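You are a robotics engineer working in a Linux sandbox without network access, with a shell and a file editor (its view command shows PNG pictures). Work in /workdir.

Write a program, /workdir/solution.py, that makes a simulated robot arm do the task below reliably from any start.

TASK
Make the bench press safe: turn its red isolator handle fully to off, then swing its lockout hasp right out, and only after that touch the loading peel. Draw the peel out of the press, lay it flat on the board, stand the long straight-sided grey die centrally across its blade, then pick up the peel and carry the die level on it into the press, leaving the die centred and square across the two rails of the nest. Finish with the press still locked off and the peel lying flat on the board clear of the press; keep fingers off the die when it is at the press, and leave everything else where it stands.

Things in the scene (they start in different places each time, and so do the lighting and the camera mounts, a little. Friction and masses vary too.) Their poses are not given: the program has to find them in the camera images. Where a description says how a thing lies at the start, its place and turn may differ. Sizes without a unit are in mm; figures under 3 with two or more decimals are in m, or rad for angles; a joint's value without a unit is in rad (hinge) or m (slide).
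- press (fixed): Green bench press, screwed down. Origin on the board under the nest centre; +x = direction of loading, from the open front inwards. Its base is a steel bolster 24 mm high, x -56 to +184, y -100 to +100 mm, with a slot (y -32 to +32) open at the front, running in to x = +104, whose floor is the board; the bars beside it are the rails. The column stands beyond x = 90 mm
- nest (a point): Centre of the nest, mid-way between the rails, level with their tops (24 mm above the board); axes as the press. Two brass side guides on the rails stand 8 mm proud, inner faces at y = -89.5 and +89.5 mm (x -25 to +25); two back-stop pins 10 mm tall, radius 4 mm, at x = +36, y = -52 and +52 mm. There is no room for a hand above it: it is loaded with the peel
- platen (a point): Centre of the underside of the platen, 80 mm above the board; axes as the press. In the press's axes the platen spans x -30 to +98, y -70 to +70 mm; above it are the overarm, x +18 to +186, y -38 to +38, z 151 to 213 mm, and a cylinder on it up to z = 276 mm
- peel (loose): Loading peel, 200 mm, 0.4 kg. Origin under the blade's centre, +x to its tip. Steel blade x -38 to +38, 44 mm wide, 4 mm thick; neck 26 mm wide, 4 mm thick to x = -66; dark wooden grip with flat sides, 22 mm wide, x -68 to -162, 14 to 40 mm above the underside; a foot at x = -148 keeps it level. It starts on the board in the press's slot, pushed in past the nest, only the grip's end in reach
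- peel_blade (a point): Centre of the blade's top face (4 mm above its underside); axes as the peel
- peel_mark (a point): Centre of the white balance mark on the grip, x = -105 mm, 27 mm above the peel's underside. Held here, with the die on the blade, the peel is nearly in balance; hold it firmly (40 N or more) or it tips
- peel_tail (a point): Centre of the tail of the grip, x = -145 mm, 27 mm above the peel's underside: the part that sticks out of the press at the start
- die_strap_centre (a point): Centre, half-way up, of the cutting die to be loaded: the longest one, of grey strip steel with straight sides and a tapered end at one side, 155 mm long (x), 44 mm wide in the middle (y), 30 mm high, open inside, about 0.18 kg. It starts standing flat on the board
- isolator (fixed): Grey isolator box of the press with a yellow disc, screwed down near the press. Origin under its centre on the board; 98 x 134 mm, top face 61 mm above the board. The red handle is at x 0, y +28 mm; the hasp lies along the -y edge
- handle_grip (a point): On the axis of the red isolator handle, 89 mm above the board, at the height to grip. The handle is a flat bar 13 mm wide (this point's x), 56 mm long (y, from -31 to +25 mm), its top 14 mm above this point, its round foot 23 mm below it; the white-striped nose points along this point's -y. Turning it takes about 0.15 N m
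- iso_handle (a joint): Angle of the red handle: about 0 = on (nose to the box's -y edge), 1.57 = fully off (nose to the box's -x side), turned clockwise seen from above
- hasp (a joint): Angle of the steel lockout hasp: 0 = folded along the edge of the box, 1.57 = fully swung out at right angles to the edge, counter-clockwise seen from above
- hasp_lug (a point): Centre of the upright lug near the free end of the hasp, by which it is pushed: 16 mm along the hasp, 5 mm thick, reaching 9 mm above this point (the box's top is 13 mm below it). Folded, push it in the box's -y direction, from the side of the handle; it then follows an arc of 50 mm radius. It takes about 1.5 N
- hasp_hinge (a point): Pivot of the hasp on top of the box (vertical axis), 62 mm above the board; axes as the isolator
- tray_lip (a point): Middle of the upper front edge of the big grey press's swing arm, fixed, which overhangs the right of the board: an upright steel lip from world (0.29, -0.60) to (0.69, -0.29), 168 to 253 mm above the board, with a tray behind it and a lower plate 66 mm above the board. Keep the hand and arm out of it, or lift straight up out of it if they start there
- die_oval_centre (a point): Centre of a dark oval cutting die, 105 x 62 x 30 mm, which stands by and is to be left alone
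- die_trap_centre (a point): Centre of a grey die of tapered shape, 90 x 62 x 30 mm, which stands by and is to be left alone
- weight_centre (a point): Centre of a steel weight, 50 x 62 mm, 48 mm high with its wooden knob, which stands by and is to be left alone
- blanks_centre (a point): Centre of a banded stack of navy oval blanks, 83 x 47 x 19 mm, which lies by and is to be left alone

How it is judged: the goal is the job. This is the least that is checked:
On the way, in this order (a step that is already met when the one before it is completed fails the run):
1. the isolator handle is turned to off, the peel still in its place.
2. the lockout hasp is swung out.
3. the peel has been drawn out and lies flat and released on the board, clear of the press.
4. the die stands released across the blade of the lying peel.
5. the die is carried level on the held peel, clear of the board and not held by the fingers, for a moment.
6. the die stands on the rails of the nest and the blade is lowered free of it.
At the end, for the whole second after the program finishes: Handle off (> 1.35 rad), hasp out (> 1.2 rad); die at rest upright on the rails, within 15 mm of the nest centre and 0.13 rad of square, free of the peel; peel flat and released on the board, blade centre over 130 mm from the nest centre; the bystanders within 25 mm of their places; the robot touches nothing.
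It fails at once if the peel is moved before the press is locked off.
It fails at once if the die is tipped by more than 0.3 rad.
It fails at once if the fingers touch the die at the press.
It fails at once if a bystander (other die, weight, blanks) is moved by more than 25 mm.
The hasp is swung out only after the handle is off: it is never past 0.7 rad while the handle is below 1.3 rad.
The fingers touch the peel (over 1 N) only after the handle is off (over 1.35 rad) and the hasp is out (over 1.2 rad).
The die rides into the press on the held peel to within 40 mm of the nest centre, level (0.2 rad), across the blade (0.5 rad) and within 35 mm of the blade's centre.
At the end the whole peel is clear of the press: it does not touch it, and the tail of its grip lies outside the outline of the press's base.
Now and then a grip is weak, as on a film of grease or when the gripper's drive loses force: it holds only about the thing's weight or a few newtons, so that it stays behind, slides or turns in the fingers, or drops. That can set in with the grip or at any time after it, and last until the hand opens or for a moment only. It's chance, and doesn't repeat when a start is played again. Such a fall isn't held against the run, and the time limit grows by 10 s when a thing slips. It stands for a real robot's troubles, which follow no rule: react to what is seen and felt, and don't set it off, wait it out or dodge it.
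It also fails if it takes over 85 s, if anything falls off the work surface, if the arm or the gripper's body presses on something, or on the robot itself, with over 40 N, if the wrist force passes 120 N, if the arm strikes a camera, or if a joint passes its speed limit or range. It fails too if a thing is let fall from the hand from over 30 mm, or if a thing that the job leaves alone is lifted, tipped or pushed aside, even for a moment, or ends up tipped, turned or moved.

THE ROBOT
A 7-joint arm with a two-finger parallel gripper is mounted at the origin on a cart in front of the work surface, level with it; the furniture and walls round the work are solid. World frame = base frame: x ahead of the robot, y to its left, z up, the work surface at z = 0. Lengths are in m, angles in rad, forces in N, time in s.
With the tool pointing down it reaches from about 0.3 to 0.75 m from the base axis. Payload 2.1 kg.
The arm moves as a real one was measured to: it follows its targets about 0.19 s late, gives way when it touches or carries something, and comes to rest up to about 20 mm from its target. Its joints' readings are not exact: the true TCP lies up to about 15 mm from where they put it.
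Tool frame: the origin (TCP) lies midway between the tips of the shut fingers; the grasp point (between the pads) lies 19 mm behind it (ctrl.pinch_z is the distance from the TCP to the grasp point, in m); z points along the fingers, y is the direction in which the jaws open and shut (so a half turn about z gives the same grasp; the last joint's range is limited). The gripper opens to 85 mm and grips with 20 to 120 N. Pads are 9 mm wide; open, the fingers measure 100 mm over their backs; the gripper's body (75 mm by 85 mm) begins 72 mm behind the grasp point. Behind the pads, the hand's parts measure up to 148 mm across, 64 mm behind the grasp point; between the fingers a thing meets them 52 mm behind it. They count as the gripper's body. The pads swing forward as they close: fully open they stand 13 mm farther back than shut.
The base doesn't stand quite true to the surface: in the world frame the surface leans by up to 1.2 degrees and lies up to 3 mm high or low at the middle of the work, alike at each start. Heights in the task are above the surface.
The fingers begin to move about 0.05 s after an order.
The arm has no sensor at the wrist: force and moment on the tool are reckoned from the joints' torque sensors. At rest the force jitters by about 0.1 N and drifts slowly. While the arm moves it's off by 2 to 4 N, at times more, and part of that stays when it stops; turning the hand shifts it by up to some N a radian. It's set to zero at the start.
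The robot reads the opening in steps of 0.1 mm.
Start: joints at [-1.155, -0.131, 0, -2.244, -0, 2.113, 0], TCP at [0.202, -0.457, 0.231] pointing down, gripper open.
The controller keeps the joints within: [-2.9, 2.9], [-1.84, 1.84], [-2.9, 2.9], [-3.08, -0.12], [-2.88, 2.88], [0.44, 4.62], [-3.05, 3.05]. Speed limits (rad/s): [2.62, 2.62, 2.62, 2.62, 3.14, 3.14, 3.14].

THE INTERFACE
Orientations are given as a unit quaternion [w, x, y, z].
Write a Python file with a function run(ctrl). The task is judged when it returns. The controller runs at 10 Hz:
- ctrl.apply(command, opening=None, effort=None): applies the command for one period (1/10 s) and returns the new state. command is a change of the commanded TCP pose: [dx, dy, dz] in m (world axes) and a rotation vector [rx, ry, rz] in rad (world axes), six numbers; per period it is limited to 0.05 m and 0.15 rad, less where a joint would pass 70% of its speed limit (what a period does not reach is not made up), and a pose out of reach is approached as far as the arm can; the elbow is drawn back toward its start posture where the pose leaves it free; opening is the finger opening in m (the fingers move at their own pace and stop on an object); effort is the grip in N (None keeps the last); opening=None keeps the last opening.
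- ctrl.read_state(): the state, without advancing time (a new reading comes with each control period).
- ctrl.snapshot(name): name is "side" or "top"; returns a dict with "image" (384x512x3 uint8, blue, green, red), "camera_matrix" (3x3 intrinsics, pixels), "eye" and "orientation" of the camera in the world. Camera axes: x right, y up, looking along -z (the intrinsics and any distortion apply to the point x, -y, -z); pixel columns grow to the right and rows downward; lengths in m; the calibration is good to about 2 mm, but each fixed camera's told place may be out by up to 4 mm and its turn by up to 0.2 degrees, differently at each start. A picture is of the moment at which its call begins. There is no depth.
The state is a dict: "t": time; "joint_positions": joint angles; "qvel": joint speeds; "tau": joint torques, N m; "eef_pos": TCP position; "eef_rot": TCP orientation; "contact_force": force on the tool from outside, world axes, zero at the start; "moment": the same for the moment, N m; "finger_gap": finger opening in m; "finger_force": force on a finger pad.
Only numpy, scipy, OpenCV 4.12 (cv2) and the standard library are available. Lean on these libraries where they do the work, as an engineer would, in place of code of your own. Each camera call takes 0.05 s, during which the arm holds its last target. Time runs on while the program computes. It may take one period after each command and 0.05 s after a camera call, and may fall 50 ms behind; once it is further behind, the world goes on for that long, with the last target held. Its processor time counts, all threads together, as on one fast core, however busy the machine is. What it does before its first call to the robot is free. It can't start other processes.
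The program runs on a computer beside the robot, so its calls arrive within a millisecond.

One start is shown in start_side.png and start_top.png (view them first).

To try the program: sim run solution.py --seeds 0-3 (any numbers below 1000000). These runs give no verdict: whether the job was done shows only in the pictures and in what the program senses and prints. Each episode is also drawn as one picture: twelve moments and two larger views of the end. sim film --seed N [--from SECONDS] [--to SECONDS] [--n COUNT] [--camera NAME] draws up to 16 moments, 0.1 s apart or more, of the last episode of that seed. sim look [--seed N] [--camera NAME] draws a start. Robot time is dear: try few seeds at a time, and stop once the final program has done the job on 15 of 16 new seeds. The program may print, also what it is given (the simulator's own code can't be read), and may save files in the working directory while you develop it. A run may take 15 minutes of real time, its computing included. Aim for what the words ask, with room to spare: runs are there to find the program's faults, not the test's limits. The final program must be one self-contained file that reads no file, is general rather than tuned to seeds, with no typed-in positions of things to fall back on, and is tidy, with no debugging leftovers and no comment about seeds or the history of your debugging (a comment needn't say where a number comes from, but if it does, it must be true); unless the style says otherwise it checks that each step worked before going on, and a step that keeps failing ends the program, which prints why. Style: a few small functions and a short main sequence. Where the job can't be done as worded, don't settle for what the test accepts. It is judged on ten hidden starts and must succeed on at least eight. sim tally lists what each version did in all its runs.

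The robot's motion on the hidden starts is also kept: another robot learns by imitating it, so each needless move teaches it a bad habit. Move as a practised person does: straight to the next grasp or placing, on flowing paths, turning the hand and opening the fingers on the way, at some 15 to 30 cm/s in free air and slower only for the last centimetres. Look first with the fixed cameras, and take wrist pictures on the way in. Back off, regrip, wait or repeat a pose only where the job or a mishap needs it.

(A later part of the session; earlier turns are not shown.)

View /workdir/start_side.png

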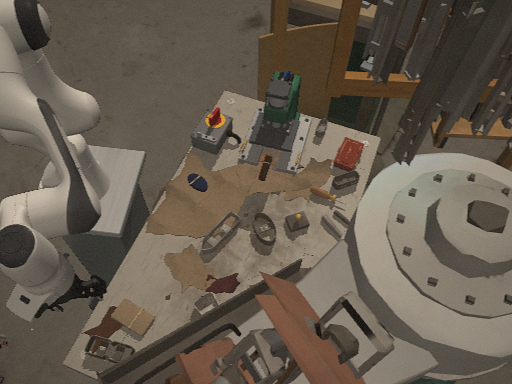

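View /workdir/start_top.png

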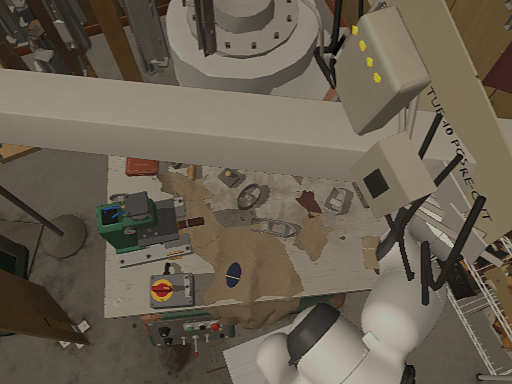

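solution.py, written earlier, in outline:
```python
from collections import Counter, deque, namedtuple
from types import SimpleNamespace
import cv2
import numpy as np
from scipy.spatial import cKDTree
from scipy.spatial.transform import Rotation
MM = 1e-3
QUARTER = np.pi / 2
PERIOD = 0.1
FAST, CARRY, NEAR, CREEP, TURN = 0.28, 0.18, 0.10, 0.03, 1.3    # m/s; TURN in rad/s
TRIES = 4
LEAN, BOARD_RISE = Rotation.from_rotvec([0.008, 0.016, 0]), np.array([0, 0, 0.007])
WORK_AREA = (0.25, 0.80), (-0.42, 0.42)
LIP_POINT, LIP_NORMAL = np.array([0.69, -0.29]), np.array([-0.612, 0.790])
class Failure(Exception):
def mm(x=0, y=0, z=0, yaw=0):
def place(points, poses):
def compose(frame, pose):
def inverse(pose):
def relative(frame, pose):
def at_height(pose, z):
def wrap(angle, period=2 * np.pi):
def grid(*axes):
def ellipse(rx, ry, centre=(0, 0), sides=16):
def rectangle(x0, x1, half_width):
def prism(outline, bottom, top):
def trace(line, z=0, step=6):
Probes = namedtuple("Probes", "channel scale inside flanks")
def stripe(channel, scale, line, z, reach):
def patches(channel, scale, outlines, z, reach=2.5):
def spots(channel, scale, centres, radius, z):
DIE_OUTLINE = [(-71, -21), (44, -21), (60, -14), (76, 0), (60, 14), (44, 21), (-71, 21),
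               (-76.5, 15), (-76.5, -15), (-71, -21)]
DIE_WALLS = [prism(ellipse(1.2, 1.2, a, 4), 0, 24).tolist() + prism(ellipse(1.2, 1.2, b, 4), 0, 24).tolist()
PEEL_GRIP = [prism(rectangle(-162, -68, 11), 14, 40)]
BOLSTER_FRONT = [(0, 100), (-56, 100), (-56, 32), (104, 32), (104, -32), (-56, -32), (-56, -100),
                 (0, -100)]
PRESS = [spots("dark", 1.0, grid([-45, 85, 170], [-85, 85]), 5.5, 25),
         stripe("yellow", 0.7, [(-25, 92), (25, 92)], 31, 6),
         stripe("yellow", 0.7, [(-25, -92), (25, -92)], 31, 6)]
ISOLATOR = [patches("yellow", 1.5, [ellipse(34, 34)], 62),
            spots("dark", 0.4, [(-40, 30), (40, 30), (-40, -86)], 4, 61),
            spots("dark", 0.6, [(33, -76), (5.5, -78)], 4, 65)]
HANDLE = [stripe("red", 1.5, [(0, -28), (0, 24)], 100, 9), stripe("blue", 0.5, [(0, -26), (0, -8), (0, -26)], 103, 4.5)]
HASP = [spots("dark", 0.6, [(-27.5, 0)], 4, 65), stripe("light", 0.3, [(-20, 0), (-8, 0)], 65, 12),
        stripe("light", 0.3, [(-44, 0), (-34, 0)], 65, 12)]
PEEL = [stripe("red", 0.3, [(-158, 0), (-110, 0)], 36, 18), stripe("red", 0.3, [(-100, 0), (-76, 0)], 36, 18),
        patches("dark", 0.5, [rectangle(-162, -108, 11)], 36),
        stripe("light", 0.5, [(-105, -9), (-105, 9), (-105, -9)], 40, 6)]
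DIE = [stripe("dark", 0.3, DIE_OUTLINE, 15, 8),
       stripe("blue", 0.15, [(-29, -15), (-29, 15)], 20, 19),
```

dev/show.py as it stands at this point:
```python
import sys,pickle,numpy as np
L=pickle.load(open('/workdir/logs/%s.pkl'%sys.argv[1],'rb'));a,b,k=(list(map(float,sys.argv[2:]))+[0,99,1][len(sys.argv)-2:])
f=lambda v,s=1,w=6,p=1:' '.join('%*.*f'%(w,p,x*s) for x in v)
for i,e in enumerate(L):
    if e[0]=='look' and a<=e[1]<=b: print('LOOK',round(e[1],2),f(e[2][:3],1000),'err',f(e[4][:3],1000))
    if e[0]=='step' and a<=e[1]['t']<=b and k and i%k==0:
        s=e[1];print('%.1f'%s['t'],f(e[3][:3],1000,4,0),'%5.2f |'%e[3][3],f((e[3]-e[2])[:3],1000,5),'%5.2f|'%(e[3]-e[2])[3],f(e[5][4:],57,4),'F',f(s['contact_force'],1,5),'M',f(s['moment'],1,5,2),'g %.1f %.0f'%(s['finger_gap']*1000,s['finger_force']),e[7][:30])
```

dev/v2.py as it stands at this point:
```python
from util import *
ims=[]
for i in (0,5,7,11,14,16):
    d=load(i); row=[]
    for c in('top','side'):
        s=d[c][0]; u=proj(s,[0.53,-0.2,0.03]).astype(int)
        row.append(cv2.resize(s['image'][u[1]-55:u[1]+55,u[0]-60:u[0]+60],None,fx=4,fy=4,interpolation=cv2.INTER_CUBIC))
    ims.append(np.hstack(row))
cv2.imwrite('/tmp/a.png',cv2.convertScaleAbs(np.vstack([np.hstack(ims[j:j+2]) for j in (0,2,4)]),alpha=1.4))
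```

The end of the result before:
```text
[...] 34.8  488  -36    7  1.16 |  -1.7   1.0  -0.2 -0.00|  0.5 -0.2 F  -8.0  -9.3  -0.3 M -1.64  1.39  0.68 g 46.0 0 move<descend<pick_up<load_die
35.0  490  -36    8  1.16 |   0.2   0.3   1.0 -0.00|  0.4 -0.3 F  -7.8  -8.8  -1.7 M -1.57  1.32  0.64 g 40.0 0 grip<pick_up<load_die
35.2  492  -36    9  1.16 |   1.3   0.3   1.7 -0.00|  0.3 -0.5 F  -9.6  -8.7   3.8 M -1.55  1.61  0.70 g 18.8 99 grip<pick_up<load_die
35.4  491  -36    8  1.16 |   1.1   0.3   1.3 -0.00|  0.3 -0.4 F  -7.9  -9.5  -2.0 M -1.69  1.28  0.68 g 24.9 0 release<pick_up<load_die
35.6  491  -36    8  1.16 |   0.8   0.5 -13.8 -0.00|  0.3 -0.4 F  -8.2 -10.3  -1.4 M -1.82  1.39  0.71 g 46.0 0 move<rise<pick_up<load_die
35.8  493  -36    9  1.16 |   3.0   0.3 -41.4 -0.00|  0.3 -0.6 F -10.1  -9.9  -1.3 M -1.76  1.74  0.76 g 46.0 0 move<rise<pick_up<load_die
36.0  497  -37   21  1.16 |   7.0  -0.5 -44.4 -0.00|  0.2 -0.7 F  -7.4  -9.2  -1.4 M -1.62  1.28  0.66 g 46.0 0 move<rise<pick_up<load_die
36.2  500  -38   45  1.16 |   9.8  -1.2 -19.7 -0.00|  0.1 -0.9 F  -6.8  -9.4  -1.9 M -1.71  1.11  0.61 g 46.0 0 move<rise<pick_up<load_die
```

View /workdir/pics/film_22_0.png

```bash
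cd /workdir; cat > dev/pics.py <<'E'
import sys,pickle;sys.path.insert(0,'/workdir')
from solution import *
L=pickle.load(open('/workdir/logs/%s.pkl'%sys.argv[1],'rb'));ims=[];t0=float(sys.argv[2]) if len(sys.argv)>2 else 0
def crop(shot,p,txt):
    u=View(shot).pixels(p);im=cv2.resize(cv2.getRectSubPix(shot['image'],(120,120),tuple(np.round(u)+.5)),None,fx=4,fy=4,interpolation=cv2.INTER_CUBIC)
    im=np.uint8(255*(im/255.)**.7);cv2.putText(im,txt,(5,20),0,.6,(0,255,0),2);return im
for e in L:
    if e[0]=='scene': sc=e[1]
    if e[0]=='pic': shot=e[2]
    if e[0]=='look' and e[1]>=t0: ims.append(crop(shot,e[2][:3]+[0,0.02,0.02],'%.1f'%e[1]))
    if e[0]=='end': ims+=[crop(s,sc['press'][:3]-[0,.1,0],'end') for s in e[1:]]
ims=ims[:16];ims+=[ims[0]*0]*(-len(ims)%4)
cv2.imwrite('/tmp/a.png',np.vstack([np.hstack(ims[j:j+4]) for j in range(0,len(ims),4)]))
E
python3 dev/pics.py 0
```

View /tmp/a.png

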